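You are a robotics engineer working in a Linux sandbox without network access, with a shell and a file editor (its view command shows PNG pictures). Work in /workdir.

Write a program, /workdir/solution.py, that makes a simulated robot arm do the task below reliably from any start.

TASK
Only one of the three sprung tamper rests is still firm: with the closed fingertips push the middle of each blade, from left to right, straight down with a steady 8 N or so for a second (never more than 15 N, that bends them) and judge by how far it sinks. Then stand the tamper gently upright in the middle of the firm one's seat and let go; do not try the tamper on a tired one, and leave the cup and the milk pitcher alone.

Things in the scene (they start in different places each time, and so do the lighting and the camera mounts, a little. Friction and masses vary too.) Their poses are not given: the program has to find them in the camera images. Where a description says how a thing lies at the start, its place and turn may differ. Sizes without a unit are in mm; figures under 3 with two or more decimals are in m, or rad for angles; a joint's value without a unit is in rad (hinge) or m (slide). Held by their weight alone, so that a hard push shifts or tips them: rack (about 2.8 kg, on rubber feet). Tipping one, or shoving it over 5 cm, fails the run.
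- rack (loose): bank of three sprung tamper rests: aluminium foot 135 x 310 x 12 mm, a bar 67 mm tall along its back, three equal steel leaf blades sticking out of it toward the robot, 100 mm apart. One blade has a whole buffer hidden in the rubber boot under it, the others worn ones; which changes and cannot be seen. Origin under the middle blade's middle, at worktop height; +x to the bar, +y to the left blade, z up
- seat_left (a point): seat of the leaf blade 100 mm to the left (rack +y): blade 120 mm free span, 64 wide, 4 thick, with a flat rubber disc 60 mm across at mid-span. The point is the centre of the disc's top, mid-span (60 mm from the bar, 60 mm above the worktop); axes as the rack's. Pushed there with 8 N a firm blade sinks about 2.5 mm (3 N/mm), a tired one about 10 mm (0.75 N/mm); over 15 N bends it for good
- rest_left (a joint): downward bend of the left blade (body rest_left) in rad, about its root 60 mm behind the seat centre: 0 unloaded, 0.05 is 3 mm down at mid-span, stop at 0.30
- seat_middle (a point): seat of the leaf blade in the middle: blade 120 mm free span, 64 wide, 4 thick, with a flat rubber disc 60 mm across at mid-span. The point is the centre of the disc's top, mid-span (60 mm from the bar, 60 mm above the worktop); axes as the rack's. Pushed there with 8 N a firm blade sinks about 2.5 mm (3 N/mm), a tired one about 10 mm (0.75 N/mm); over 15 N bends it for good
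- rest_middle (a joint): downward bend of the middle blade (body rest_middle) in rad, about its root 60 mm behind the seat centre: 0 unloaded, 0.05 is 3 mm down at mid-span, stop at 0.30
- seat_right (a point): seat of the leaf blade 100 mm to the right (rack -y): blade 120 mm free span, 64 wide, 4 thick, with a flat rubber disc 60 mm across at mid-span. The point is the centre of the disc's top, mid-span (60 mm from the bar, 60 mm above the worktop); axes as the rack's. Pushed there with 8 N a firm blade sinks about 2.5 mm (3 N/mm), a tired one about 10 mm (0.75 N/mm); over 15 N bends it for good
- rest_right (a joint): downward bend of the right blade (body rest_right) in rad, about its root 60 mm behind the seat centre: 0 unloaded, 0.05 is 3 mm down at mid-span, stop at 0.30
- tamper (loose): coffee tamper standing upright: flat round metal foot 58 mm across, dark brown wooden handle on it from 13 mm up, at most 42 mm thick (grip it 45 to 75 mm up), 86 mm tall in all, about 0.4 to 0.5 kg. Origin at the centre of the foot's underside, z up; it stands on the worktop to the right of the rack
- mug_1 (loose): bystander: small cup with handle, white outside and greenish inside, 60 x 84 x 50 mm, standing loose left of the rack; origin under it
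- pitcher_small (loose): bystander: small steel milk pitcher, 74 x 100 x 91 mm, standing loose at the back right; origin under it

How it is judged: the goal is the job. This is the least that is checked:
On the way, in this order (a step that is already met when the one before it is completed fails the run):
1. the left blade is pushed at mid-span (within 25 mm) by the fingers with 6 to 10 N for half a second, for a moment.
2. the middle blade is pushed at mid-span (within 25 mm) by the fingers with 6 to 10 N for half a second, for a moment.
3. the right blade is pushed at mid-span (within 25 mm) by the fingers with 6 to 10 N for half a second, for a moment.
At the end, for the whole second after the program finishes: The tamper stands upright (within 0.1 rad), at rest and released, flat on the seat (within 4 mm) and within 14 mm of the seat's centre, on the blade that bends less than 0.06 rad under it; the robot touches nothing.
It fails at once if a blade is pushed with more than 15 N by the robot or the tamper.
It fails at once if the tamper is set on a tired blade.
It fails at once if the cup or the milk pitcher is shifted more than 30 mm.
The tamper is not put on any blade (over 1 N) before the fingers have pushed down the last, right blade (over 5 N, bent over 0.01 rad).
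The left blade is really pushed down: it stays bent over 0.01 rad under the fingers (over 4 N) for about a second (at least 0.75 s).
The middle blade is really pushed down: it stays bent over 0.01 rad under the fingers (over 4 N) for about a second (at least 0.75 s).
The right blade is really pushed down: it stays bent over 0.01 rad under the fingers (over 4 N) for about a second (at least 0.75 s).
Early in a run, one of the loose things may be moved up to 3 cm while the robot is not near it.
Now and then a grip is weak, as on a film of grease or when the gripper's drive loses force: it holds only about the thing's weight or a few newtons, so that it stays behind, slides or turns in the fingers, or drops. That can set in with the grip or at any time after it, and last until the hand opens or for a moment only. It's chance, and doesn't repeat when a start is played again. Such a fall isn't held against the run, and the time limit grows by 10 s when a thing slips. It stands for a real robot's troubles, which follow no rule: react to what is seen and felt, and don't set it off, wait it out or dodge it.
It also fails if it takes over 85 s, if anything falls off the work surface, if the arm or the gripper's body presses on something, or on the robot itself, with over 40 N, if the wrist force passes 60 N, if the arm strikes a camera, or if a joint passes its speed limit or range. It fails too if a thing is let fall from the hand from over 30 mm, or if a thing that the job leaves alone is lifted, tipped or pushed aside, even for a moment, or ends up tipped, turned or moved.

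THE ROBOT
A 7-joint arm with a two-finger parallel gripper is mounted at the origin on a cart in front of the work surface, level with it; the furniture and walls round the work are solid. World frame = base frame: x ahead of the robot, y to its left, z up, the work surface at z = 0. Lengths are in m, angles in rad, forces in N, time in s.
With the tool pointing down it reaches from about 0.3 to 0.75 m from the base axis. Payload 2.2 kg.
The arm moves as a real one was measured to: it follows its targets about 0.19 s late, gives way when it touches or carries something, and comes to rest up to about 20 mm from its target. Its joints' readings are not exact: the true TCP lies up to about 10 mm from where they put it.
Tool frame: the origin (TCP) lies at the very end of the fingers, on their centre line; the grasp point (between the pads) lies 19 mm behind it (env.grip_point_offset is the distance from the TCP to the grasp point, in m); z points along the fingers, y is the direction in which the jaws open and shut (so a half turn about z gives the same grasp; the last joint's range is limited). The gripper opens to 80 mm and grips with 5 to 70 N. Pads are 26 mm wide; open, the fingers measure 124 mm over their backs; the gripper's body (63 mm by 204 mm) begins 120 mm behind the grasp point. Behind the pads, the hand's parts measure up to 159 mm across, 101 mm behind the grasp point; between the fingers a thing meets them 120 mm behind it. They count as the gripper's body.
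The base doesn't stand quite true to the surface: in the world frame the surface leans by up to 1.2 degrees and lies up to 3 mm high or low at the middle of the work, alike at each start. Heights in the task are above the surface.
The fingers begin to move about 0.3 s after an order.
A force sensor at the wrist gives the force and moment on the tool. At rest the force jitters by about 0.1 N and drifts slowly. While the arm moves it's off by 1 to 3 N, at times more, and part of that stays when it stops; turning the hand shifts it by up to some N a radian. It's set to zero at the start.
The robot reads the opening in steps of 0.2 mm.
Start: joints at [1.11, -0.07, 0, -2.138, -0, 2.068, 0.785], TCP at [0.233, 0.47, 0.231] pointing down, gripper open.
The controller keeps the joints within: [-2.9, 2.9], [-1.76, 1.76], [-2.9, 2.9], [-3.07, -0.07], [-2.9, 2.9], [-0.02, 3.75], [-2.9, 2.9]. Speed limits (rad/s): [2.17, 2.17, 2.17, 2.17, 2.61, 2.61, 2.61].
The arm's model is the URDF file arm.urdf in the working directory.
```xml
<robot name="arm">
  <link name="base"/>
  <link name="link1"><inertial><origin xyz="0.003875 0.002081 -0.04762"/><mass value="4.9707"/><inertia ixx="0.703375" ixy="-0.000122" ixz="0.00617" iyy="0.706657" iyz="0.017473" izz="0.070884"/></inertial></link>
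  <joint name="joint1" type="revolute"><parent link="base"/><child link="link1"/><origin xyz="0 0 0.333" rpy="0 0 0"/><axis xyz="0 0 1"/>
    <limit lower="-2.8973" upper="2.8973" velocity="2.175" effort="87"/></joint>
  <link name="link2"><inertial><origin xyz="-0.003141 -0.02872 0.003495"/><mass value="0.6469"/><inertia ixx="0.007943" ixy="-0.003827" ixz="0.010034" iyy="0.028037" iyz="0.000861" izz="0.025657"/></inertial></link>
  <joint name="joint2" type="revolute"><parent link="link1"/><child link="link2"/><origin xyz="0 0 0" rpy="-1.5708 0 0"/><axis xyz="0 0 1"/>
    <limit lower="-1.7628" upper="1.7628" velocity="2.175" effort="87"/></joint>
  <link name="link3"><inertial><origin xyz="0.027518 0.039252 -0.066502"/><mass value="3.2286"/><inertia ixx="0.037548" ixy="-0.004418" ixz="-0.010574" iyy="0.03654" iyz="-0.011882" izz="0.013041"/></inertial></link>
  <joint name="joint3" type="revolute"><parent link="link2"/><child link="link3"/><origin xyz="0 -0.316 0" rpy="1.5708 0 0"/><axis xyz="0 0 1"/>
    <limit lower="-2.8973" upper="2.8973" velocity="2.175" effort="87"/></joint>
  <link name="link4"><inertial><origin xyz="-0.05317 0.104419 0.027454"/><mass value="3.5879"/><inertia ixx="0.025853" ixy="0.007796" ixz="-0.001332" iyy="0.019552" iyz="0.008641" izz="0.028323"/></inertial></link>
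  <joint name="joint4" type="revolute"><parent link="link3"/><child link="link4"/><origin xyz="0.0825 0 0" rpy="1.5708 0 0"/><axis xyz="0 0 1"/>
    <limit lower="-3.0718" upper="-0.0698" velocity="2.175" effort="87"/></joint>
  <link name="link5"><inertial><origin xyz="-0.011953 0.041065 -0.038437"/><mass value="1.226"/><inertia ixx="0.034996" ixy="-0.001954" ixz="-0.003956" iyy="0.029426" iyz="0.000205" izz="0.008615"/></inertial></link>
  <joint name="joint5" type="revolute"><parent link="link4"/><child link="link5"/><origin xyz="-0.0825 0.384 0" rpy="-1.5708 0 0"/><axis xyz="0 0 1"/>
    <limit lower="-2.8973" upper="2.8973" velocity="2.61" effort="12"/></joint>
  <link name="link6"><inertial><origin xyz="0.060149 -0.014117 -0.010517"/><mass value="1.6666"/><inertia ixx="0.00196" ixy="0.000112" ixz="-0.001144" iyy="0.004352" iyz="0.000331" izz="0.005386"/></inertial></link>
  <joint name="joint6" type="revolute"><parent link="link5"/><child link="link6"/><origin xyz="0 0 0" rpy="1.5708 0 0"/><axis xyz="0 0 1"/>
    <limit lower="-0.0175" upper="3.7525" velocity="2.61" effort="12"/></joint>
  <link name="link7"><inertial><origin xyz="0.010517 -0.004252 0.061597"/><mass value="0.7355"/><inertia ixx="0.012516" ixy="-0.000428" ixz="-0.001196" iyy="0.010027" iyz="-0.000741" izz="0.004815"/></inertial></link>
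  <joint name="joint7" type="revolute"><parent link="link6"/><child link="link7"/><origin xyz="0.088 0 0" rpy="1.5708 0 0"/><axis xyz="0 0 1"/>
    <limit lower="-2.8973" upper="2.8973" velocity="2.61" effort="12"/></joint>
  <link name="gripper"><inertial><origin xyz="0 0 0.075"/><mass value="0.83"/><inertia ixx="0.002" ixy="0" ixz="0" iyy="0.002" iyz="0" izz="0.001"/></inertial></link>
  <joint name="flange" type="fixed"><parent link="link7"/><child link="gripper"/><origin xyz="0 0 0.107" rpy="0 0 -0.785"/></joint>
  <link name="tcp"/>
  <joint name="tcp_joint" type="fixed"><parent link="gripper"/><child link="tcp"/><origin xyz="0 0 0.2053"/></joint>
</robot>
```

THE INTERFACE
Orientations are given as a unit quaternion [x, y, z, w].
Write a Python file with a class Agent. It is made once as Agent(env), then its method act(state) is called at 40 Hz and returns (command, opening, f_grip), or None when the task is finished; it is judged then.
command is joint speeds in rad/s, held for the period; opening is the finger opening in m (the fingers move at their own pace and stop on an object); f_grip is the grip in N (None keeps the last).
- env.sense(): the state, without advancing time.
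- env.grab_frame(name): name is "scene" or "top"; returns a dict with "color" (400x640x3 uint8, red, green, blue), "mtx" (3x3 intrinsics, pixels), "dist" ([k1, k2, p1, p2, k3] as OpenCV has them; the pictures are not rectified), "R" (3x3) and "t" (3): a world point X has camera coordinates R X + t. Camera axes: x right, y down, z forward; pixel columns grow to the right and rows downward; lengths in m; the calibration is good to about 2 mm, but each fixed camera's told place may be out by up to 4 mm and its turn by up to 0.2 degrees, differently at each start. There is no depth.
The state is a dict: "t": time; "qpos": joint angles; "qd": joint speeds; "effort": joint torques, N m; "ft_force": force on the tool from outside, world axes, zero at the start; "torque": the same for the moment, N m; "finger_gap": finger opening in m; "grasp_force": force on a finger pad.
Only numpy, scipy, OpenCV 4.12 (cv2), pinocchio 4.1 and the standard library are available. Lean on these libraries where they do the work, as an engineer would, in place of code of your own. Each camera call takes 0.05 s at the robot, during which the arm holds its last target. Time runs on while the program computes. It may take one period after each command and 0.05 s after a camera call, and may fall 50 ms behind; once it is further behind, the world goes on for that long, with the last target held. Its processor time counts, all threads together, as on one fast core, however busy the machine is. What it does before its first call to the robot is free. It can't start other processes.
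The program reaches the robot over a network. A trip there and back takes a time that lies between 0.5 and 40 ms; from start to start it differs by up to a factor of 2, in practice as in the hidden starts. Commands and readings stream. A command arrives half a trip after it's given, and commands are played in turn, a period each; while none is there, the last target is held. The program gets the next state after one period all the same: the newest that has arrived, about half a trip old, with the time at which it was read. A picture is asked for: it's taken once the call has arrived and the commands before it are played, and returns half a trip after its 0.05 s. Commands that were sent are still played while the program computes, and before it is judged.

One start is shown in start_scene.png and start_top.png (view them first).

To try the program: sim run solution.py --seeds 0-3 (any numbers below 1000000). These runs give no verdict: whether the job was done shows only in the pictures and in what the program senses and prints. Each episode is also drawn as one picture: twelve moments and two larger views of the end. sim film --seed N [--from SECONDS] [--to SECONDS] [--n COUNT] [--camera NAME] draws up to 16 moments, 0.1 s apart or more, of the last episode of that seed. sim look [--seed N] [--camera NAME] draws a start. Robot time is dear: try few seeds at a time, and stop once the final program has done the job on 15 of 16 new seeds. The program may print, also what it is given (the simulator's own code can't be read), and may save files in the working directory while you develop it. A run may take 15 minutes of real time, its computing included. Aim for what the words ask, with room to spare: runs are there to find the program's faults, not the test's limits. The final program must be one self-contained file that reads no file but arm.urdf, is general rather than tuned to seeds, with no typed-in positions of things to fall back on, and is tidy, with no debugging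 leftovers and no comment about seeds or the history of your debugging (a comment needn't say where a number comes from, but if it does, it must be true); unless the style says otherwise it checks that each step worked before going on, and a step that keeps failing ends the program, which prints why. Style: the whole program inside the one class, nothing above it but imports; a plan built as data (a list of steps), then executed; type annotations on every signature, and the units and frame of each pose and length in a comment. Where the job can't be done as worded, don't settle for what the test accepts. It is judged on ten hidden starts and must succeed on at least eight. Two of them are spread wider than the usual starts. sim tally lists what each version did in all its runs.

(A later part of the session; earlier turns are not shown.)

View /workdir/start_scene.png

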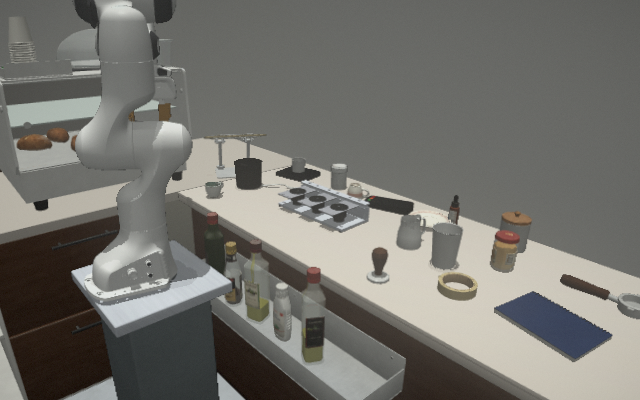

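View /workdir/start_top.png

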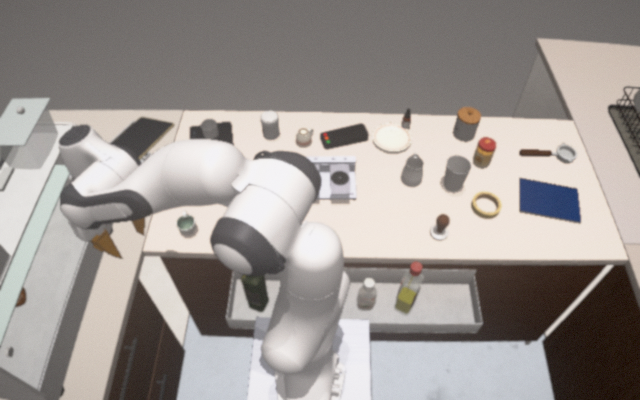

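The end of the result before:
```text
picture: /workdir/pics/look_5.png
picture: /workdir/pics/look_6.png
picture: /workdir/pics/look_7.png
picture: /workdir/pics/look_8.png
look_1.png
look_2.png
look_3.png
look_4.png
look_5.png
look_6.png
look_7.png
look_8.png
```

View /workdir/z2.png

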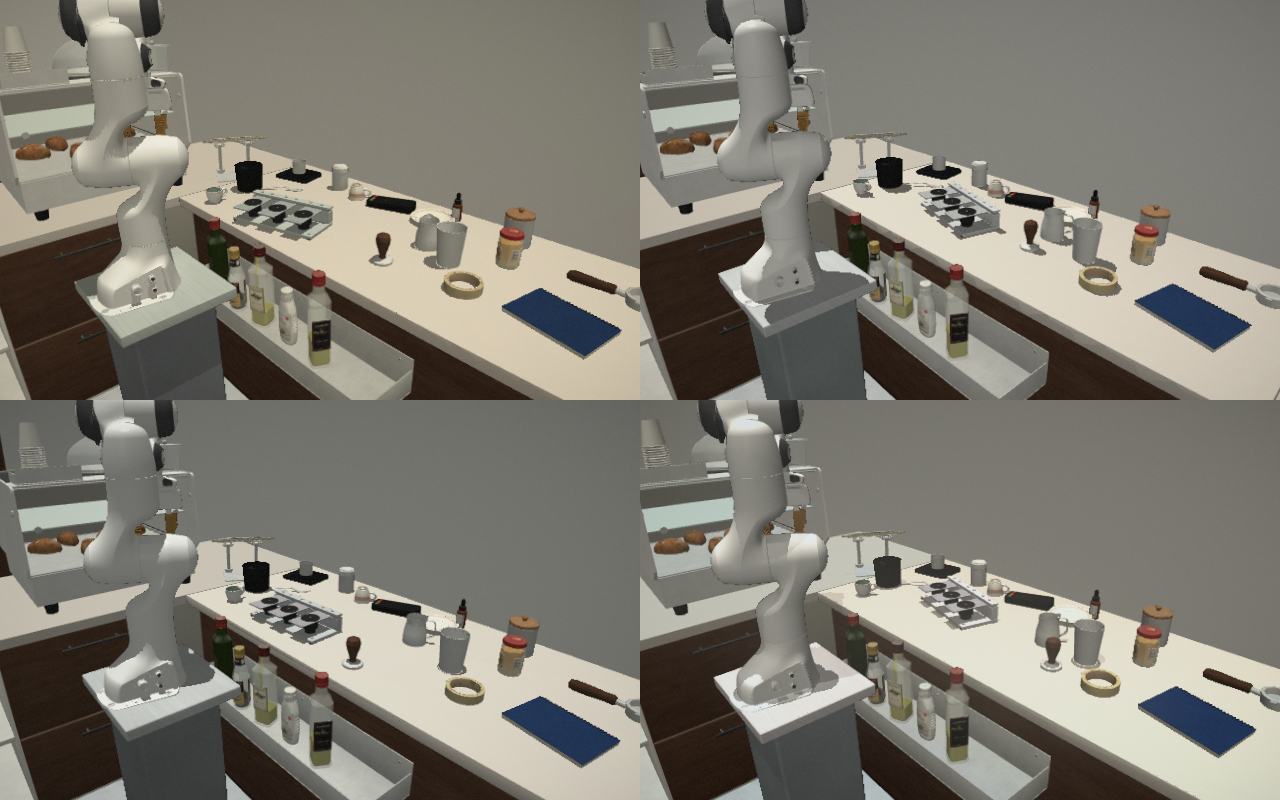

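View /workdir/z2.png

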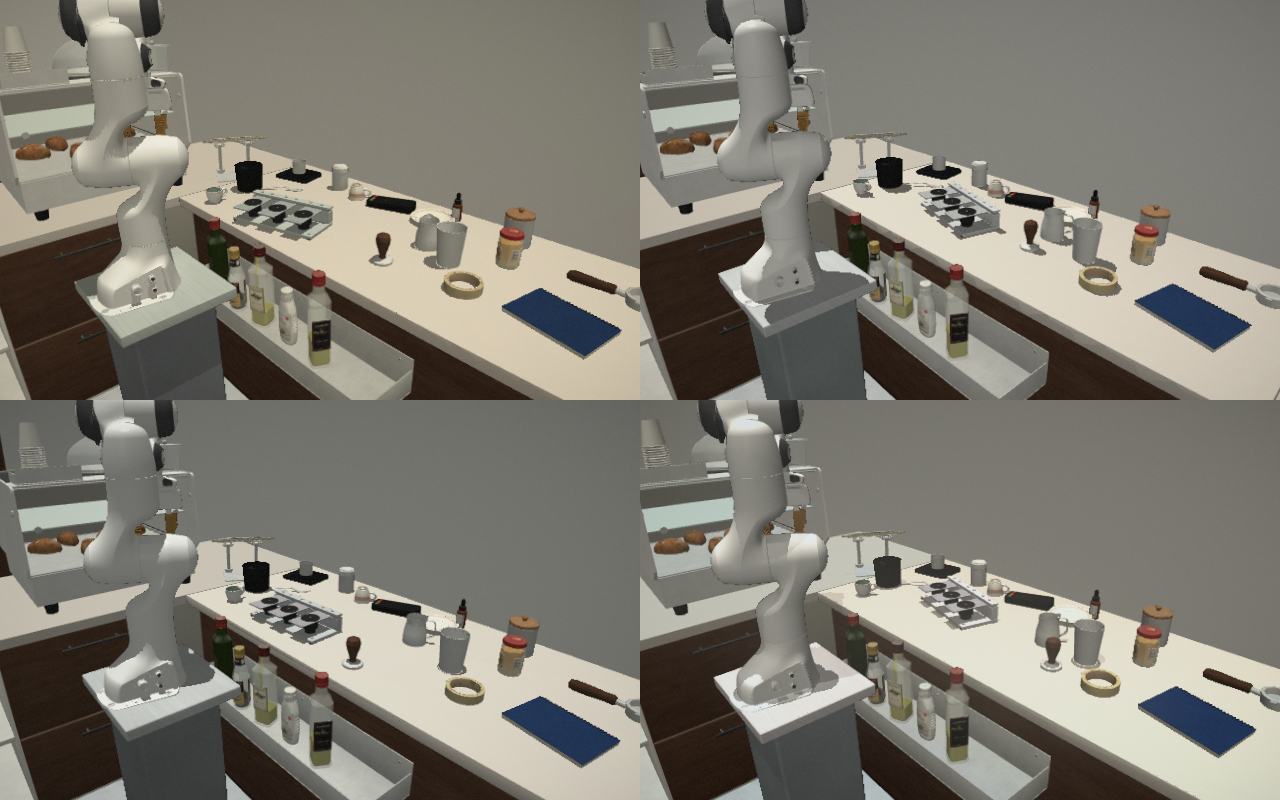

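```bash
cd /workdir; mkdir -p data; cat > cap.py <<'E'
import numpy as np, pickle, time
class Agent:
    def __init__(s, env):
        s.env=env
        print([a for a in dir(env) if not a.startswith('_')], env.grip_point_offset)
    def act(s, st):
        print(st)
        d={n:s.env.grab_frame(n) for n in ('scene','top')}
        for n,f in d.items():
            print(n,f['mtx'],f['dist'],f['R'],-f['R'].T@f['t'], f.keys())
        pickle.dump(d,open(f'data/cap0.pkl','wb'))
        return None
E
sim run cap.py --seeds 0; python3 -c "
import cv2,numpy as np,glob
i=[cv2.imread(f'pics/look_{k}.png') for k in (5,6,7,8)]
cv2.imwrite('z2.png',np.vstack([np.hstack(i[:2]),np.hstack(i[2:])]))"; ls data pics
```

View /workdir/z2.png

```text
seed 0: ran (1.4 s)
  peaks (forces smoothed over 0.04 s; joint_speed as a share of its limit): {'wrist_N': 0.04, 'joint_speed': 0.0}
  printed:
    ['Unreachable', 'grab_frame', 'grip_point_offset', 'sense'] 0.0189
    {'t': 0.0, 'qpos': array([ 1.10997397e+00, -6.48842597e-02,  4.99506064e-05, -2.13832738e+00,
           -1.30395584e-07,  2.06766226e+00,  7.85049111e-01]), 'qd': array([-0.00096381, -0.00027204, -0.00080416, -0.0002289 ,  0.00062431,
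            0.00173691, -0.00011907]), 'effort': array([ -0.3486222 , -28.9484391 ,  -0.4245709 ,  23.13936654,
             0.55557997,   2.52264775,   0.08096866]), 'ft_force': array([0., 0., 0.]), 'torque': array([-0.00296131, -0.00191549, -0.00445429]), 'grasp_force': 0.0, 'finger_gap': 0.080522}
    scene [[463.10407708   0.         324.15122057]
     [  0.         463.10407708 204.33983997]
     [  0.           0.           1.        ]] [-0.07939883  0.          0.          0.          0.        ] [[ 0.7185123  -0.69414354 -0.04364431]
     [-0.28087138 -0.2321801  -0.93123771]
     [ 0.6362793   0.68136418 -0.36178931]] [-0.39177337 -1.06296546  0.6084571 ] dict_keys(['color', 'mtx', 'dist', 'R', 't'])
    top [[486.97663739   0.         323.24628148]
     [  0.         486.97663739 188.36001723]
     [  0.           0.           1.        ]] [-0.13711863  0.          0.          0.          0.        ] [[-0.01033218 -0.99989925 -0.00973352]
     [-0.78618718  0.01413808 -0.6178267 ]
     [ 0.61790207  0.00126887 -0.78625405]] [-0.36799178 -0.01915091  1.27926369] dict_keys(['color', 'mtx', 'dist', 'R', 't'])
1 run
data:
cap0.pkl

pics:
look_1.png
look_2.png
look_3.png
look_4.png
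look_5.png
look_6.png
look_7.png
look_8.png
```

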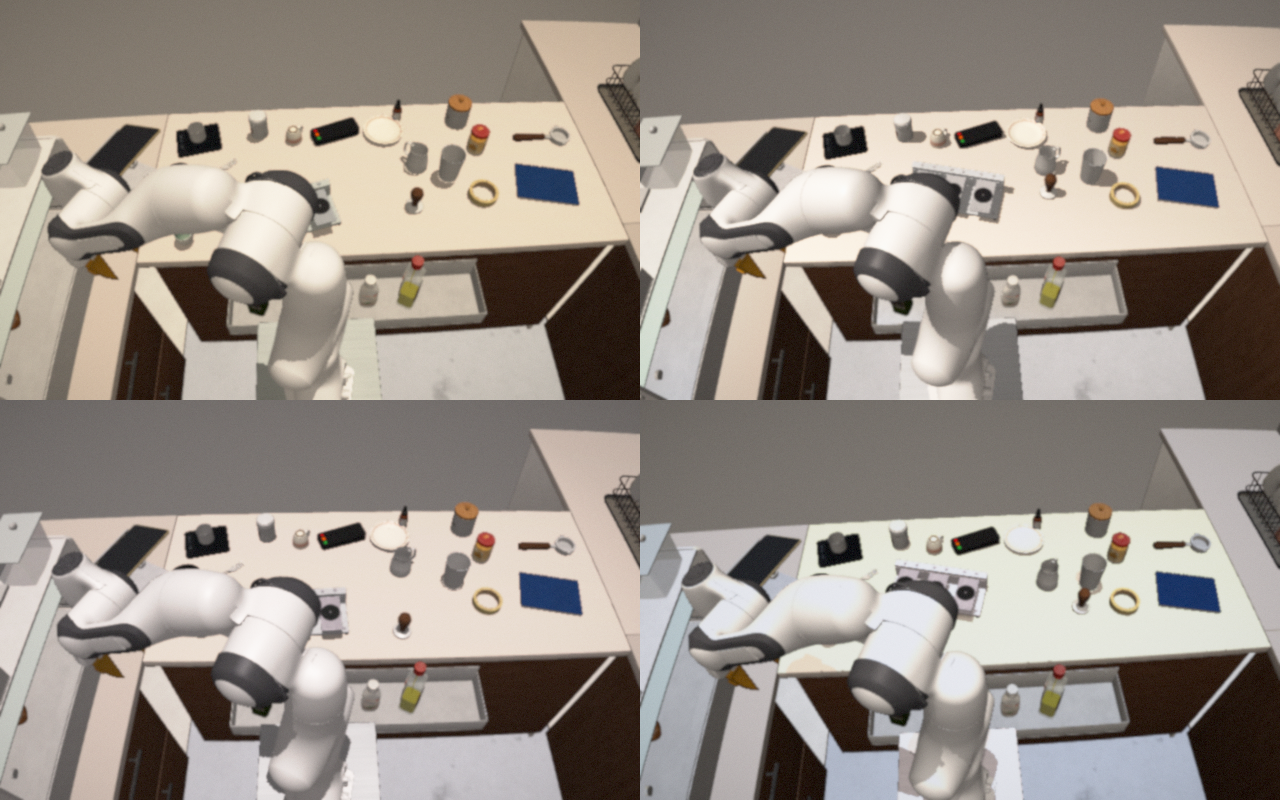

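```bash
cd /workdir; cat > kin.py <<'E'
import numpy as np, pinocchio as pin, cv2, pickle
m=pin.buildModelFromUrdf('arm.urdf'); d=m.createData(); T=m.getFrameId('tcp')
def Rdown(yaw): return pin.rpy.rpyToMatrix(np.pi,0,yaw)
def ik(q,p,yaw,side,it=30):
    q=q.copy(); n=np.array([-p[1],p[0],0])/np.hypot(*p[:2])
    for _ in range(it):
        pin.computeJointJacobians(m,d,q); pin.updateFramePlacements(m,d)
        M=d.oMf[T]
        e=np.r_[p-M.translation,pin.log3(Rdown(yaw)@M.rotation.T),side-n@d.oMi[4].translation]
        J=np.vstack([pin.getFrameJacobian(m,d,T,pin.LOCAL_WORLD_ALIGNED),n@pin.getJointJacobian(m,d,4,pin.LOCAL_WORLD_ALIGNED)[:3]])
        dq=np.linalg.solve(J.T@J+1e-5*np.eye(7),J.T@e); q+=dq*min(1,0.2/max(abs(dq).max(),1e-9))
    return q,np.linalg.norm(e),np.linalg.svd(J)[1][-1]
def fk(q):
    pin.framesForwardKinematics(m,d,q); return d.oMf[T].copy()
def back(f,uv,z):
    x=cv2.undistortPoints(np.array([[uv]],float),f['mtx'],f['dist'])[0,0]; r=f['R'].T@np.r_[x,1]; c=-f['R'].T@f['t']; return c+r*(z-c[2])/r[2]
if __name__=='__main__':
    np.set_printoptions(precision=3,suppress=True)
    F=pickle.load(open('data/cap0.pkl','rb')); cv2.imwrite('z.png',np.vstack([F[n]['color'][...,::-1] for n in F]))
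    print('disc',back(F['top'],(340,178),.06),[back(F['scene'],u,.06) for u in [(339,207),(317,199),(297,191)]])
    for n,u in dict(tamper=(439,232),pitcher=(412,176),cup=(454,183),tape=(486,205),mug=(186,227),edge=(400,258)).items(): print(n,back(F['top'],u,0))
    q0=np.array([1.11,-0.07,0,-2.138,0,2.068,0.785]); print(fk(q0))
    C=np.array([-.368,-.019,1.279])
    for side in (.12,.16,.2):
      for p in ([.4,.2,.25],[.42,.15,.08],[.55,.15,.08],[.55,-.05,.08],[.62,-.08,.08],[.42,-.05,.08],[.38,-.35,.05],[.5,-.42,.05]):
        p=np.array(p); q,e,s=ik(np.array([1.2,.5,-.9,-2.1,.4,2.2,.785]),p,0,side); fk(q)
        P=[d.oMi[i].translation.copy() for i in (2,3,4,5,7)]
        pts=np.vstack([np.linspace(a,b,10) for a,b in zip(P,P[1:])]); u=(C-p)/np.linalg.norm(C-p)
        print(side,p,q,round(e,4),round(s,3),'clear',np.linalg.norm(np.cross(pts-p,u),axis=1).min().round(3))
E
python3 kin.py
```

```text
disc [ 0.632 -0.072  0.06 ] [array([ 0.587, -0.084,  0.06 ]), array([0.592, 0.025, 0.06 ]), array([0.602, 0.14 , 0.06 ])]
tamper [ 0.457 -0.379  0.   ]
pitcher [ 0.686 -0.321  0.   ]
cup [ 0.653 -0.461  0.   ]
tape [ 0.558 -0.552  0.   ]
mug [0.488 0.423 0.   ]
edge [ 0.366 -0.246  0.   ]
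  R =
    0.444661     0.895699 -6.56406e-06
    0.895699    -0.444661  3.25866e-06
-4.60742e-15 -7.32842e-06           -1
  p = 0.233466 0.470289 0.231051

0.12 [0.4  0.2  0.25] [ 2.661  0.501 -2.298 -2.335  0.397  1.957  0.925] 0.0 0.091 clear 0.023
0.12 [0.42 0.15 0.08] [ 2.068  0.38  -1.683 -2.536  0.58   2.403  0.71 ] 0.0 0.072 clear 0.058
0.12 [0.55 0.15 0.08] [ 1.272  0.5   -1.05  -2.106  0.581  2.282  0.66 ] 0.0 0.099 clear 0.073
0.12 [ 0.55 -0.05  0.08] [ 0.989  0.469 -1.111 -2.172  0.577  2.305  0.299] 0.0 0.098 clear 0.11
0.12 [ 0.62 -0.08  0.08] [ 0.698  0.619 -0.924 -1.885  0.607  2.195  0.275] 0.0 0.096 clear 0.112
0.12 [ 0.42 -0.05  0.08] [ 1.771  0.389 -1.833 -2.609  0.584  2.415  0.245] 0.0 0.07 clear 0.105
0.12 [ 0.38 -0.35  0.05] [ 0.389  0.44  -1.118 -2.307  0.612  2.412 -0.386] 0.0 0.092 clear 0.134
0.12 [ 0.5  -0.42  0.05] [ 0.024  0.725 -0.838 -1.771  0.652  2.194 -0.303] 0.0 0.09 clear 0.14
0.16 [0.4  0.2  0.25] [ 2.484  0.616 -2.168 -2.323  0.529  1.897  0.819] 0.0 0.104 clear 0.045
0.16 [0.42 0.15 0.08] [ 2.028  0.52  -1.644 -2.517  0.745  2.323  0.595] 0.0 0.096 clear 0.08
0.16 [0.55 0.15 0.08] [ 1.392  0.646 -1.203 -2.087  0.763  2.192  0.547] 0.0 0.113 clear 0.094
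0.16 [ 0.55 -0.05  0.08] [ 1.098  0.615 -1.247 -2.153  0.756  2.218  0.186] 0.0 0.118 clear 0.125
0.16 [ 0.62 -0.08  0.08] [ 0.837  0.771 -1.119 -1.865  0.809  2.093  0.164] 0.0 0.095 clear 0.126
0.16 [ 0.42 -0.05  0.08] [ 1.692  0.522 -1.751 -2.591  0.747  2.335  0.13 ] 0.0 0.092 clear 0.117
0.16 [ 0.38 -0.35  0.05] [ 0.498  0.58  -1.239 -2.287  0.79   2.324 -0.501] 0.0 0.118 clear 0.143
0.16 [ 0.5  -0.42  0.05] [ 0.173  0.88  -1.056 -1.748  0.875  2.079 -0.414] 0.0 0.082 clear 0.15
0.2 [0.4  0.2  0.25] [ 2.342  0.755 -2.085 -2.307  0.662  1.812  0.712] 0.0 0.111 clear 0.067
0.2 [0.42 0.15 0.08] [ 2.001  0.674 -1.629 -2.498  0.897  2.218  0.494] 0.0 0.118 clear 0.095
0.2 [0.55 0.15 0.08] [ 1.468  0.824 -1.329 -2.066  0.946  2.068  0.446] 0.0 0.103 clear 0.109
0.2 [ 0.55 -0.05  0.08] [ 1.166  0.788 -1.356 -2.133  0.931  2.099  0.085] 0.0 0.109 clear 0.135
0.2 [ 0.62 -0.08  0.08] [ 0.931  0.976 -1.301 -1.842  1.028  1.942  0.062] 0.0 0.076 clear 0.137
0.2 [ 0.42 -0.05  0.08] [ 1.642  0.672 -1.706 -2.572  0.896  2.231  0.029] 0.0 0.113 clear 0.127
0.2 [ 0.38 -0.35  0.05] [ 0.568  0.743 -1.332 -2.267  0.957  2.208 -0.6  ] 0.0 0.119 clear 0.15
0.2 [ 0.5  -0.42  0.05] [ 0.283  1.11  -1.281 -1.724  1.134  1.897 -0.514] 0.0 0.058 clear 0.157
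```

```bash
cd /workdir; cat > cap.py <<'E'
import numpy as np, pickle, time, sys, glob
sys.path.insert(0,'/workdir')
import pinocchio as pin
m=pin.buildModelFromUrdf('arm.urdf'); d=m.createData(); T=m.getFrameId('tcp')
def Rdown(yaw): return pin.rpy.rpyToMatrix(np.pi,0,yaw)
def ik(q,p,yaw,side,it=30):
    p=np.array(p);q=q.copy(); n=np.array([-p[1],p[0],0])/np.hypot(*p[:2])
    for _ in range(it):
        pin.computeJointJacobians(m,d,q); pin.updateFramePlacements(m,d)
        M=d.oMf[T]
        e=np.r_[p-M.translation,pin.log3(Rdown(yaw)@M.rotation.T),side-n@d.oMi[4].translation]
        J=np.vstack([pin.getFrameJacobian(m,d,T,pin.LOCAL_WORLD_ALIGNED),n@pin.getJointJacobian(m,d,4,pin.LOCAL_WORLD_ALIGNED)[:3]])
        dq=np.linalg.solve(J.T@J+1e-5*np.eye(7),J.T@e); q+=dq*min(1,0.2/max(abs(dq).max(),1e-9))
    return q
class Agent:
    def __init__(s, env):
        s.env=env; s.g=s.run(); s.log=[]; s.fr=[]; s.qt=None
    def jm(s,q,T):
        q0=s.qt.copy(); n=int(T*40)
        for i in range(1,n+1):
            u=i/n; yield q0+(q-q0)*(u**3*(10-15*u+6*u*u))
    def hold(s,T):
        for i in range(int(T*40)): yield s.qt
    def snap(s):
        s.fr.append((s.st['qpos'].copy(),{n:s.env.grab_frame(n) for n in ('scene','top')}))
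    def run(s):
        q=ik(np.array([1.9,.7,-1.5,-2.1,.7,1.9,.785]),[.36,.40,.27],.6,.2)
        yield from s.jm(q,2); yield from s.hold(.6); s.snap()
        if len(glob.glob('data/a*.pkl'))>2: return
        for p in ([.52,.17,.25],[.52,.17,.13],[.52,-.05,.13]):
            q=ik(q,p,0,.2); yield from s.jm(q,1.5); yield from s.hold(1); s.snap()
        for i in range(80): yield ik(q,[.52,-.05,.13-i*.004/40],0,.2)
        for i in range(80): yield ik(q,[.52,-.05,.122+i*.004/40],0,.2)
    def act(s, st):
        s.st=st
        if s.qt is None: s.qt=st['qpos'].copy()
        q=next(s.g,None)
        if q is None:
            pickle.dump((s.fr,s.log),open(f'data/a{len(glob.glob("data/a*.pkl"))}.pkl','wb')); return None
        v=(q-s.qt)*40; s.qt=q.copy(); s.log.append((dict(st),q.copy()))
        return v,0.0,20
E
sim run cap.py --seeds 0; sim run cap.py --seeds 1; ls data;  python3 -c "
import cv2,numpy as np,pickle
fr,_=pickle.load(open('data/a0.pkl','rb'))
cv2.imwrite('z.png',np.vstack([np.hstack([f[n]['color'][...,::-1] for n in f]) for q,f in fr]))"
```

View /workdir/z.png

```text
seed 0: ran (15.81 s)
  peaks (forces smoothed over 0.04 s; joint_speed as a share of its limit): {'wrist_N': 2.28, 'joint_speed': 0.75}
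seed 0 drawn, picture: /workdir/pics/film_2_0.png
1 run
seed 1: ran (15.82 s)
  peaks (forces smoothed over 0.04 s; joint_speed as a share of its limit): {'wrist_N': 2.28, 'joint_speed': 0.75}
seed 1 drawn, picture: /workdir/pics/film_3_1.png
1 run
a0.pkl
a1.pkl
cap0.pkl
```

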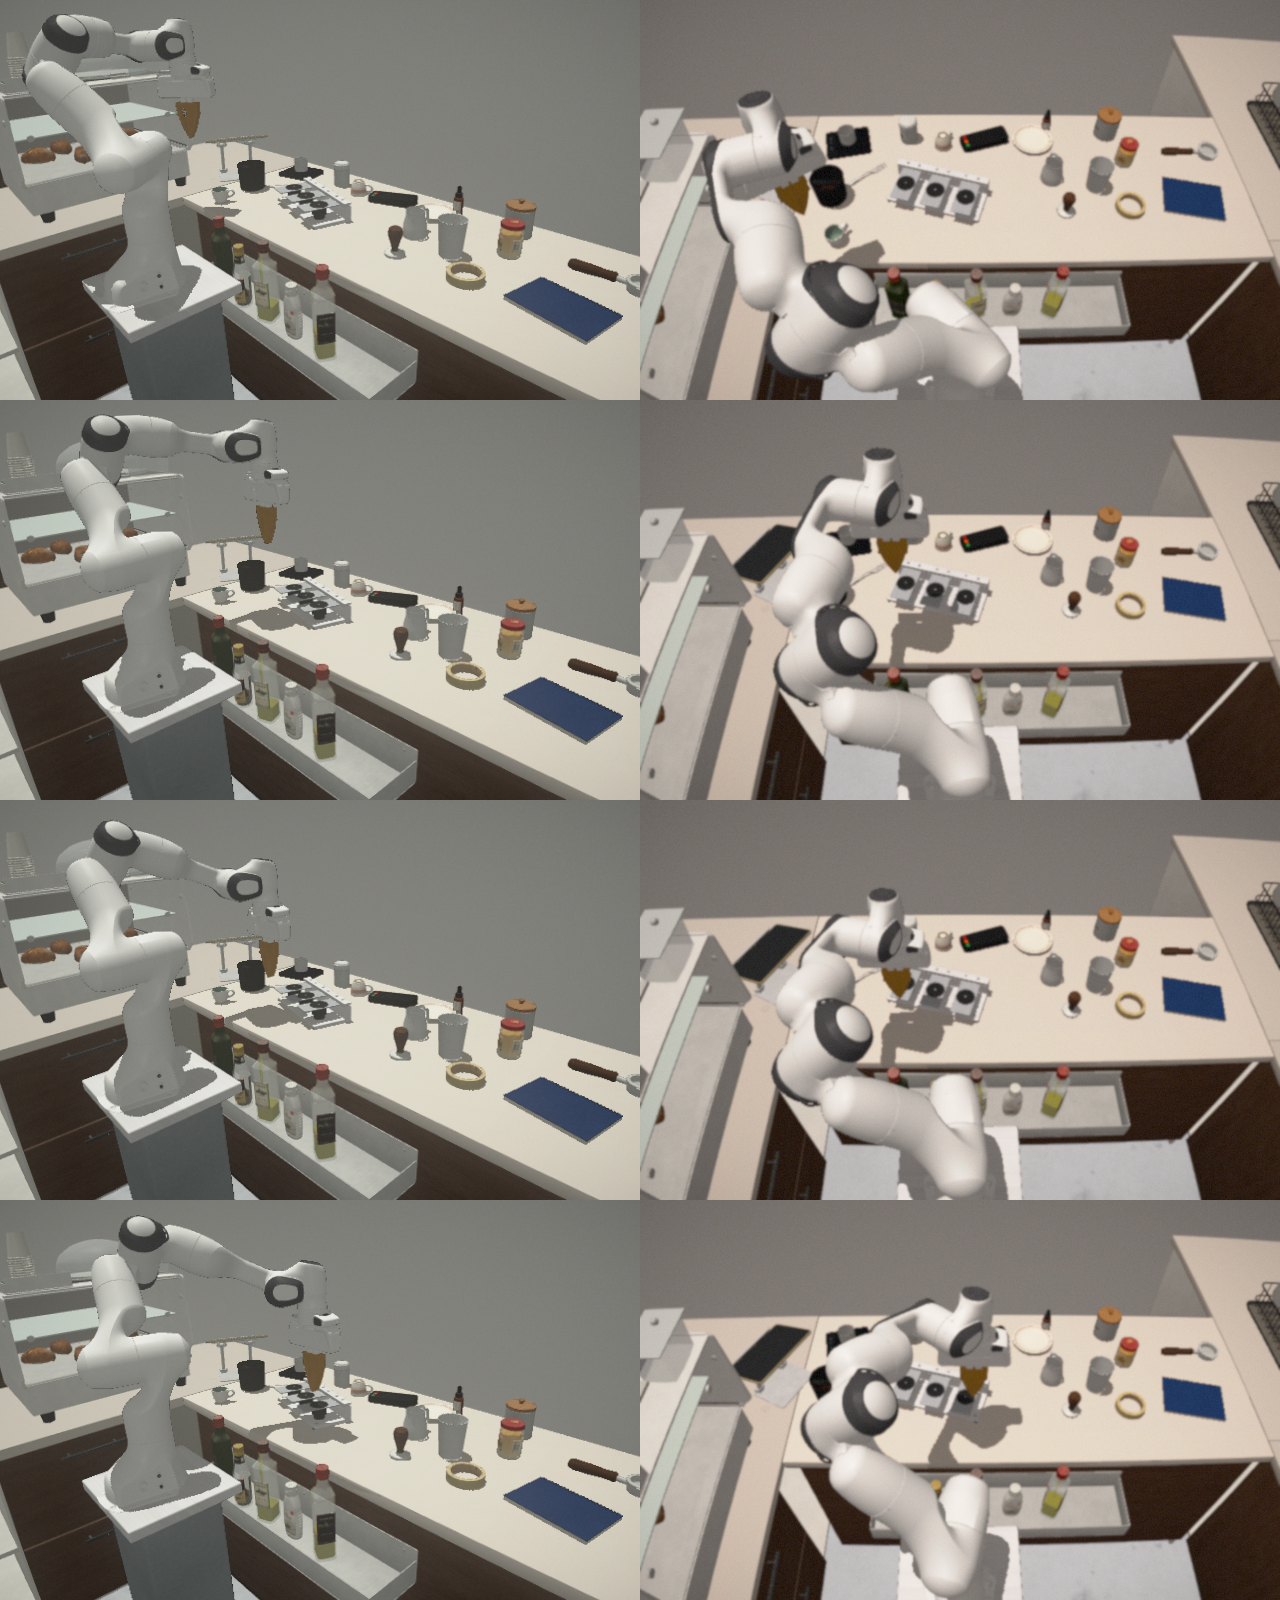

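```bash
cd /workdir; python3 -c "import matplotlib; print(matplotlib.__version__)"; cat > an.py <<'E'
from kin import *
np.set_printoptions(precision=2,suppress=True,linewidth=200)
fr,log=pickle.load(open('data/a0.pkl','rb'))
for s,q in log[::8]:
    print(f"{s['t']:.2f}",fk(q).translation*1e3,(fk(s['qpos']).translation-fk(q).translation)*1e3,(s['qpos']-q)*1e3,s['ft_force'],f"{s['finger_gap']:.4f}")
rows=[]
for k in (0,1):
  fr,log=pickle.load(open(f'data/a{k}.pkl','rb'))
  for q,F in fr[2:]:
    r=[]
    for n,f in F.items():
        p=fk(q).translation
        uv=cv2.projectPoints(p[None],cv2.Rodrigues(f['R'])[0],f['t'],f['mtx'],f['dist'])[0][0,0]
        u,v=uv.astype(int); c=cv2.resize(f['color'][v-45:v+25,u-45:u+45,::-1],None,fx=6,fy=6,interpolation=cv2.INTER_NEAREST)
        cv2.circle(c,tuple(((uv-[u-45,v-45]+.5)*6).astype(int)),3,(0,255,0),-1); r.append(c)
    rows.append(np.hstack(r))
cv2.imwrite('z.png',np.vstack(rows))
E
python3 an.py
```

View /workdir/z.png

```text
0.00 [233.11 469.6  228.18] [-0.    0.    0.01] [-0.02 -0.02  0.03 -0.   -0.01  0.01  0.01] [0. 0. 0.] 0.0805
0.20 [233.78 467.47 223.44] [-0.63  2.12  4.72] [-14.25 -10.1   21.49  -2.05  -9.12   4.52   3.66] [-0.21 -0.03 -0.14] 0.0805
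0.40 [236.88 457.04 201.72] [-0.75 10.18 23.25] [-76.53 -51.98 110.77 -11.98 -51.78  25.5   21.08] [-1.14  0.26  1.26] 0.0743
0.60 [243.89 434.56 162.6 ] [-2.64 21.27 42.81] [-152.42 -111.82  221.27  -32.05 -104.94   57.08   52.05] [-1.27  0.2   0.68] 0.0548
0.80 [259.33 401.75 122.34] [-12.93  28.47  43.05] [-217.55 -166.93  315.03  -58.99 -143.68   85.58   68.34] [-0.51  0.53 -1.42] 0.0349
1.00 [288.82 371.28 107.06] [-29.89  22.42  13.56] [-258.23 -197.4   369.87  -79.21 -164.69  106.54   72.38] [ 1.52 -0.25 -3.73] 0.0148
1.20 [325.74 360.63 132.39] [-39.9   -0.66 -33.8 ] [-264.03 -197.82  375.11  -82.5  -163.51  111.81   68.41] [ 3.26 -0.56 -4.92] 0.0007
1.40 [351.81 371.88 186.77] [-28.56 -23.86 -67.86] [-230.12 -180.12  325.77  -69.52 -142.47   99.6    60.45] [ 3.57 -0.75 -4.58] 0.0005
1.60 [360.09 389.12 239.26] [ -7.43 -26.   -65.05] [-158.65 -148.7   228.9   -41.37 -107.54   73.69   52.56] [ 4.28 -0.83 -0.67] 0.0005
1.80 [360.18 398.63 266.16] [  1.93 -12.18 -34.61] [-70.18 -99.93 114.65 -14.19 -66.66  46.    43.64] [ 2.56 -0.67  0.2 ] 0.0005
2.00 [360. 400. 270.] [ 1.39 -1.02 -8.12] [ -7.33 -50.76  33.61  -3.38 -35.41  29.37  33.46] [ 3.14 -1.6   1.33] 0.0005
2.20 [360. 400. 270.] [ 2.04  0.03 -3.65] [  2.8  -28.54  17.24  -3.27 -26.17  26.41  26.88] [ 3.11 -1.66 -0.06] 0.0005
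2.40 [360. 400. 270.] [ 2.22 -0.09 -3.71] [  2.83 -25.49  16.91  -3.3  -25.75  26.37  25.89] [ 3.33 -1.4  -0.21] 0.0005
2.60 [360.01 399.99 270.  ] [ 2.41 -0.22 -3.43] [  2.8  -25.53  16.23  -3.2  -25.74  26.23  25.5 ] [ 3.37 -1.61 -0.03] 0.0005
2.90 [365.69 395.14 269.47] [-3.24  4.57 -2.87] [ 17.69 -25.58  14.57  -3.14 -26.31  25.19  23.39] [ 3.61 -1.69 -0.15] 0.0005
3.10 [389.54 373.21 267.19] [-23.27  22.77  -0.39] [ 73.35 -25.5    6.78  -3.31 -28.66  20.78  14.68] [ 3.31 -0.    0.5 ] 0.0005
3.30 [428.64 330.65 263.11] [-41.09  43.36   2.5 ] [132.2  -21.89  -4.93  -5.19 -31.79  12.94  -0.81] [ 3.35 -1.71 -0.19] 0.0005
3.50 [469.43 274.02 258.18] [-43.43  54.71   5.65] [158.58 -17.62 -18.45  -7.84 -31.18   3.46 -19.41] [ 5.43 -1.36 -1.29] 0.0005
3.70 [499.63 218.93 253.74] [-33.53  50.61   6.19] [139.36 -17.41 -21.51  -7.73 -28.61  -4.9  -33.53] [ 5.41 -4.5   0.81] 0.0005
3.90 [515.41 182.29 250.93] [-20.44  30.36   4.06] [ 86.27 -17.87 -16.22  -7.14 -24.95 -10.3  -34.73] [ 6.49 -5.9  -1.7 ] 0.0005
4.10 [519.89 170.31 250.02] [-10.21   4.92   1.71] [ 28.04 -18.01  -9.98  -6.89 -21.24 -12.01 -28.14] [ 6.6  -6.69 -0.14] 0.0005
4.30 [520. 170. 250.] [-6.58 -5.92  0.46] [  3.68 -18.01  -6.64  -6.89 -19.77 -12.03 -18.56] [ 6.14 -5.88  0.02] 0.0005
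4.50 [520. 170. 250.] [-6.92 -4.99 -0.73] [  3.65 -14.68  -4.07  -6.88 -18.75 -12.08 -12.11] [ 5.98 -5.16 -0.23] 0.0005
4.70 [520. 170. 250.] [-6.92 -4.93 -1.28] [  3.63 -10.67  -3.44  -6.94 -18.06 -12.04 -11.03] [ 5.67 -5.2  -0.05] 0.0005
4.90 [520. 170. 250.] [-6.89 -4.96 -1.31] [  3.57 -10.17  -3.39  -6.87 -18.02 -12.05 -10.92] [ 5.87 -5.16 -0.15] 0.0005
5.10 [520. 170. 250.] [-6.87 -4.94 -1.28] [  3.63 -10.19  -3.44  -6.87 -18.01 -11.96 -10.88] [ 5.76 -5.3  -0.18] 0.0005
5.40 [520.09 170.03 249.37] [-6.98 -4.96 -0.66] [  4.06 -10.07  -4.72  -6.1  -18.43 -13.41 -10.71] [ 5.71 -5.14 -0.2 ] 0.0005
5.60 [521.17 170.4  241.19] [-8.07 -5.03  7.29] [  9.31  -8.67 -20.84   4.   -23.6  -31.5   -8.57] [ 5.59 -5.59  0.1 ] 0.0005
5.80 [523.15 171.11 221.11] [-8.48 -2.84 22.45] [ 21.12  -5.2  -49.43  25.04 -32.9  -62.21  -1.83] [ 6.19 -5.32  0.84] 0.0005
6.00 [524.33 171.56 192.7 ] [-7.12 -1.44 31.77] [ 28.    -0.3  -68.22  38.35 -38.82 -82.7    5.61] [ 6.92 -4.56  1.38] 0.0005
6.20 [523.54 171.3  163.73] [-4.74 -1.11 31.81] [ 26.8    4.81 -69.54  40.71 -39.22 -86.43  13.26] [ 5.6  -5.47  0.61] 0.0005
6.40 [521.58 170.59 141.96] [-3.5  -1.09 23.94] [ 21.45   8.71 -54.84  32.77 -34.58 -72.65  19.19] [ 5.61 -5.33 -1.05] 0.0005
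6.60 [520.22 170.08 131.52] [-4.38 -1.66 11.95] [ 14.42  10.61 -30.98  18.09 -26.94 -47.9   22.03] [ 5.44 -5.94 -0.7 ] 0.0005
6.80 [520. 170. 130.] [-5.85 -2.49  2.62] [  9.02  10.93 -11.95   5.62 -20.75 -27.28  22.46] [ 5.6  -5.65 -0.51] 0.0005
7.00 [520. 170. 130.] [-5.88 -2.69  1.18] [  8.3   10.9   -9.04   3.32 -19.4  -22.97  22.48] [ 5.87 -5.15 -0.06] 0.0005
7.20 [520. 170. 130.] [-5.76 -2.66  1.21] [  8.31  10.85  -9.     3.34 -19.28 -22.57  22.43] [ 5.84 -5.27 -0.14] 0.0005
7.40 [520. 170. 130.] [-5.72 -2.66  1.22] [  8.29  10.87  -9.     3.35 -19.23 -22.52  22.45] [ 5.88 -5.44 -0.02] 0.0005
7.60 [520. 170. 130.] [-5.74 -2.65  1.21] [  8.33  10.87  -8.99   3.32 -19.24 -22.49  22.48] [ 5.8  -5.44  0.  ] 0.0005
7.80 [520.   169.99 130.  ] [-5.72 -2.64  1.23] [  8.32  10.9   -8.99   3.39 -19.26 -22.51  22.46] [ 5.99 -5.29 -0.06] 0.0005
8.11 [521.23 164.1  130.05] [-6.91  3.17  1.18] [ 16.6   11.79  -7.35   5.74 -18.68 -23.32  33.38] [ 5.94 -5.32 -0.08] 0.0005
8.31 [525.76 138.51 130.23] [-9.98 24.33  0.79] [ 45.7   15.7   -0.12  14.73 -16.33 -24.79  71.75] [ 5.61 -4.99 -0.03] 0.0005
8.51 [530.68  92.84 130.43] [-9.92 47.2  -1.24] [ 73.88  22.59  12.46  24.71 -12.14 -23.82 112.97] [ 5.27 -2.71 -0.18] 0.0005
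8.71 [531.3   38.15 130.46] [-4.37 55.8  -2.29] [ 82.07  30.88  18.97  30.79  -7.07 -25.02 129.89] [ 6.06 -6.55  1.45] 0.0005
8.91 [527.03 -10.2  130.29] [ 1.66 46.78 -1.79] [ 67.75  37.66  16.6   30.68  -2.54 -27.46 115.48] [ 5.86 -6.72  0.25] 0.0005
9.11 [522.02 -40.25 130.08] [ 2.52 27.43 -1.8 ] [ 37.1   35.96  12.18  23.67   0.33 -26.56  78.39] [ 4.91 -6.56  0.1 ] 0.0005
9.31 [520.05 -49.75 130.  ] [-0.76  7.35 -2.07] [  4.84  28.94   7.    14.08   1.25 -23.84  36.41] [ 5.66 -7.05 -0.47] 0.0005
9.51 [520. -50. 130.] [-2.79 -0.58 -2.42] [ -7.8   24.58   4.96   9.09   1.26 -21.78  17.52] [ 5.82 -5.84 -0.24] 0.0005
9.71 [520. -50. 130.] [-2.81 -0.57 -2.46] [ -7.8   24.52   5.03   8.99   1.29 -21.67  16.72] [ 6.01 -5.35 -0.31] 0.0005
9.91 [520. -50. 130.] [-2.82 -0.54 -2.46] [ -7.76  24.54   5.02   9.     1.29 -21.75  16.6 ] [ 5.88 -5.72  0.03] 0.0005
10.11 [520. -50. 130.] [-2.8  -0.61 -2.45] [ -7.84  24.53   5.01   9.01   1.28 -21.65  16.56] [ 5.79 -5.46  0.02] 0.0005
10.31 [520. -50. 130.] [-2.78 -0.58 -2.44] [ -7.81  24.52   5.01   9.03   1.3  -21.66  16.55] [ 5.95 -5.75 -0.16] 0.0005
10.61 [520.  -50.  129.6] [-2.79 -0.6  -2.04] [ -7.21  24.55   3.92   9.33   0.79 -22.53  16.73] [ 5.88 -5.67 -0.03] 0.0005
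10.81 [520.  -50.  128.8] [-2.79 -0.6  -1.24] [ -5.97  24.58   1.72   9.9   -0.12 -24.2   17.1 ] [ 5.94 -5.56  0.09] 0.0005
11.01 [520. -50. 128.] [-2.79 -0.56 -0.43] [ -4.75  24.5   -0.48  10.54  -1.1  -26.    17.4 ] [ 5.98 -5.52 -0.  ] 0.0005
11.21 [520.  -50.  127.2] [-2.78 -0.63  0.34] [ -3.55  24.51  -2.62  11.05  -2.05 -27.47  17.67] [ 5.92 -5.4  -0.1 ] 0.0005
11.41 [520.  -50.  126.4] [-2.89 -0.9   1.02] [ -2.27  24.54  -4.85  11.01  -3.03 -28.42  17.65] [ 6.05 -5.81 -0.16] 0.0005
11.61 [520.  -50.  125.6] [-3.23 -1.3   1.55] [ -1.07  24.52  -7.08  10.47  -3.98 -29.34  17.48] [ 5.74 -5.56 -0.  ] 0.0005
11.81 [520.  -50.  124.8] [-3.49 -1.52  1.87] [  0.18  24.51  -8.57   9.92  -4.94 -29.61  17.66] [ 5.86 -5.5   0.04] 0.0005
12.01 [520. -50. 124.] [-3.69 -1.36  1.91] [  1.5   24.44  -9.1    9.44  -5.87 -29.42  18.04] [ 6.05 -5.74 -0.34] 0.0005
12.21 [520.  -50.  123.2] [-3.88 -1.3   1.95] [  2.69  24.52  -9.6    9.    -6.89 -29.19  18.55] [ 5.84 -5.64  0.13] 0.0005
12.41 [520.  -50.  122.4] [-4.15 -1.18  1.99] [  4.04  24.41 -10.22   8.38  -7.86 -29.02  18.96] [ 5.6  -5.22 -0.09] 0.0005
12.61 [520.  -50.  122.4] [-4.33 -1.15  1.29] [  4.    24.43  -8.65   7.4   -7.92 -27.13  18.96] [ 5.9  -5.24  0.06] 0.0005
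12.81 [520.  -50.  123.2] [-4.44 -1.09  0.2 ] [  2.73  24.49  -5.83   6.46  -6.9  -24.88  18.53] [ 6.22 -5.03  0.03] 0.0005
13.01 [520. -50. 124.] [-4.45 -1.1  -0.6 ] [  1.47  24.53  -3.63   5.86  -5.89 -23.21  18.06] [ 6.15 -5.53  0.08] 0.0005
13.21 [520.  -50.  124.8] [-4.44 -1.14 -1.39] [  0.18  24.49  -1.44   5.29  -4.97 -21.45  17.64] [ 6.07 -5.41  0.02] 0.0005
13.41 [520.  -50.  125.6] [-4.48 -1.11 -2.21] [ -1.07  24.52   0.8    4.69  -3.98 -19.83  17.21] [ 6.   -5.6  -0.06] 0.0005
13.61 [520.  -50.  126.4] [-4.45 -1.13 -2.98] [ -2.31  24.5    2.97   4.15  -3.06 -18.07  16.81] [ 6.08 -5.3   0.09] 0.0005
13.81 [520.  -50.  127.2] [-4.44 -1.09 -3.79] [ -3.5   24.53   5.19   3.57  -2.06 -16.38  16.32] [ 5.78 -5.39  0.03] 0.0005
14.01 [520. -50. 128.] [-4.42 -1.09 -4.57] [ -4.72  24.53   7.35   3.02  -1.12 -14.69  15.92] [ 5.88 -5.35  0.06] 0.0005
14.21 [520.  -50.  128.8] [-4.43 -1.11 -5.37] [ -5.98  24.54   9.54   2.42  -0.13 -12.99  15.45] [ 6.02 -5.45  0.2 ] 0.0005
14.41 [520.  -50.  129.6] [-4.4  -1.27 -6.04] [ -7.19  24.51  11.35   1.79   0.79 -11.27  15.03] [ 6.03 -5.44 -0.01] 0.0005
Traceback (most recent call last):
  File "<string>", line 1, in <module>
    import matplotlib; print(matplotlib.__version__)
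    ^^^^^^^^^^^^^^^^^
ModuleNotFoundError: No module named 'matplotlib'
```

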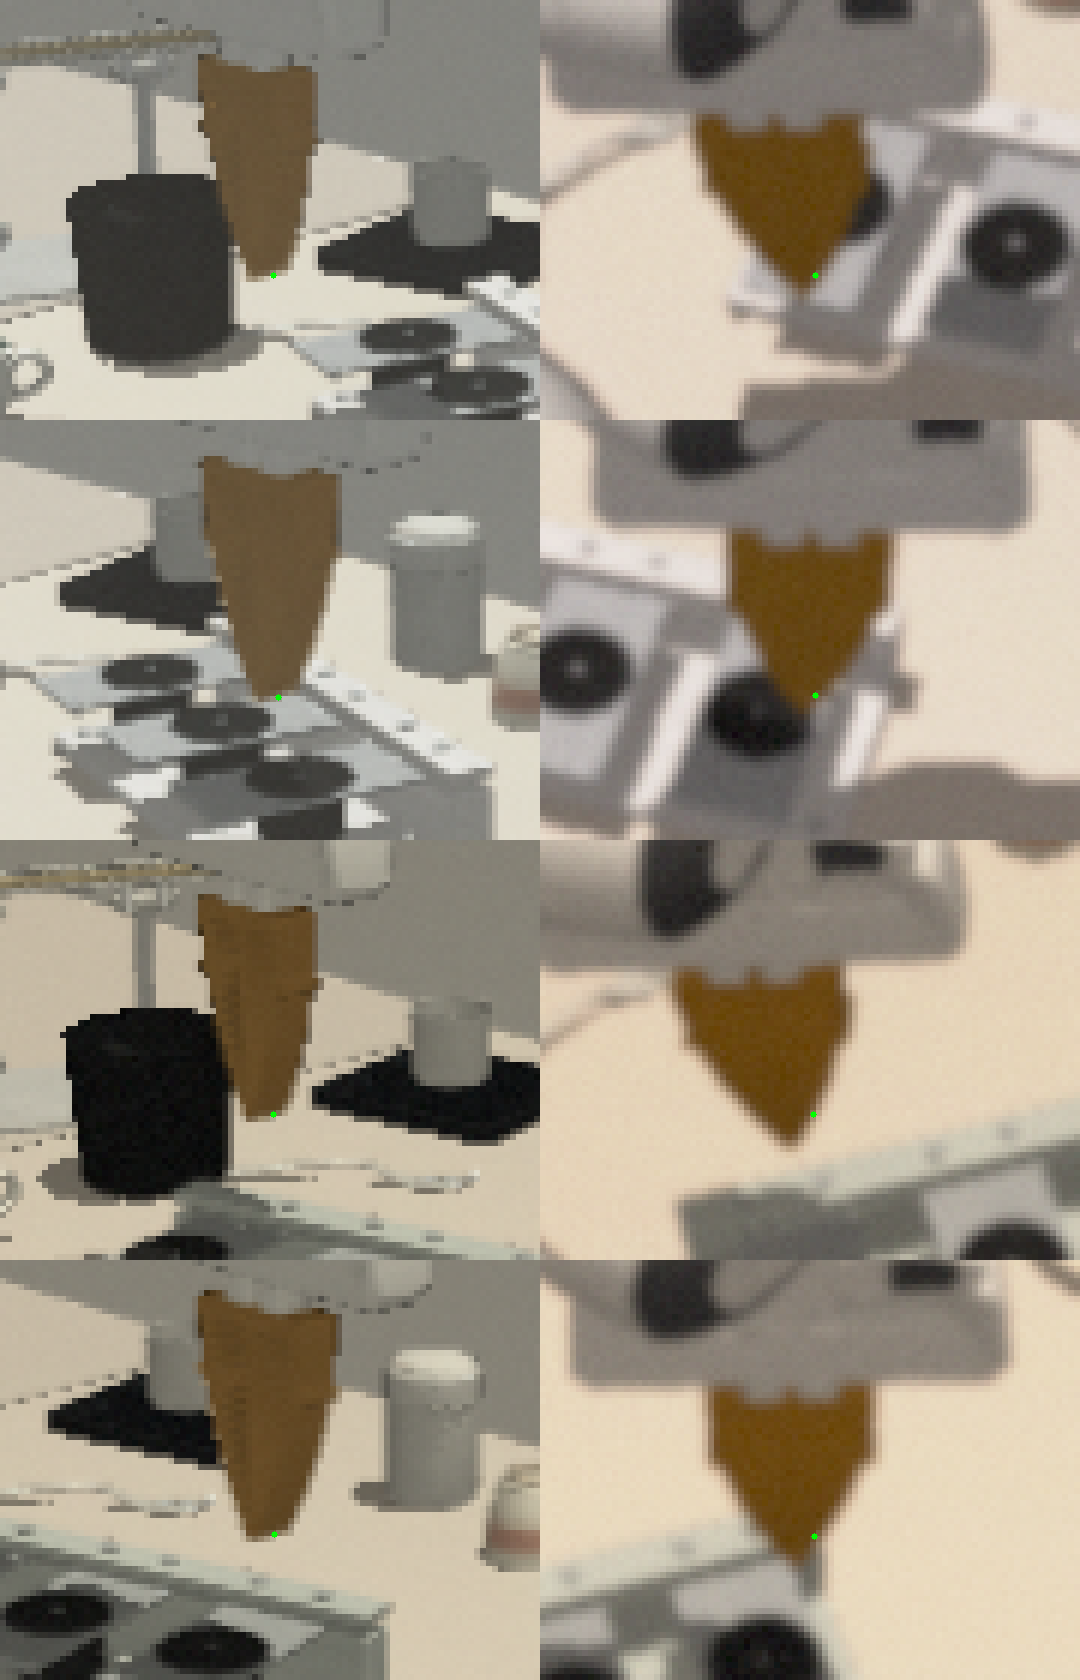

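```bash
cd /workdir; cat > an2.py <<'E'
from kin import *
np.set_printoptions(precision=2,suppress=True,linewidth=200)
fr,log=pickle.load(open('data/a0.pkl','rb'))
for lag in (1,2,3,4):
  A=[];b=[]
  for i in range(5,len(log)):
    s=log[i][0]; q=s['qpos']; e=log[i-lag][1]-q
    J=pin.computeFrameJacobian(m,d,q,m.getFrameId('gripper'),pin.LOCAL_WORLD_ALIGNED); g=pin.computeGeneralizedGravity(m,d,q).copy()
    Jt,Jr=J[:3].T@J[:3],J[3:].T@J[3:]
    A.append(np.c_[np.diag(e),Jt@e,Jr@e,np.diag(-s['qd']),-Jt@s['qd'],-Jr@s['qd'],np.eye(7)]); b.append(s['effort']-g)
  A=np.vstack(A);b=np.hstack(b);x=np.linalg.lstsq(A,b,rcond=None)[0];print(lag,x[:9],x[9:18],np.std(A@x-b))
rows=[]
for k,(a,b) in enumerate([((400,243),(432,205)),((383,248),(416,200))]):
  fr,log=pickle.load(open(f'data/a{k}.pkl','rb')); F=fr[1][1]; r=[]
  for n,(u,v) in zip(F,(a,b)):
    r.append(cv2.resize(F[n]['color'][v-25:v+25,u-25:u+25,::-1],None,fx=10,fy=10,interpolation=cv2.INTER_NEAREST))
  rows.append(np.hstack(r))
cv2.imwrite('z.png',np.vstack(rows))
E
python3 an2.py
```

View /workdir/z.png

```text
1 [ 21.53  29.87  16.61  23.71  31.67  27.15  15.7  230.95   1.11] [ 3.02  9.14  3.2   1.7   5.62  4.46  2.62 36.1   0.49] 0.206972401313758
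2 [ 28.15  29.16  27.14  26.54  33.34  26.43  14.96 270.55   4.8 ] [ 3.93  8.3   4.62  2.95  5.02  3.7   2.22 36.24  1.06] 0.162784122081921
3 [ 36.73  27.42  41.62  29.43  34.32  25.34  12.99 316.62   9.93] [ 4.9   7.26  6.11  4.34  4.14  2.87  1.69 35.2   1.67] 0.11036406095947665
4 [ 46.52  25.09  54.09  31.43  34.71  24.3   10.16 368.47  15.62] [ 5.67  6.14  6.57  5.71  3.09  2.05  1.17 32.54  2.12] 0.07733451418277733
```

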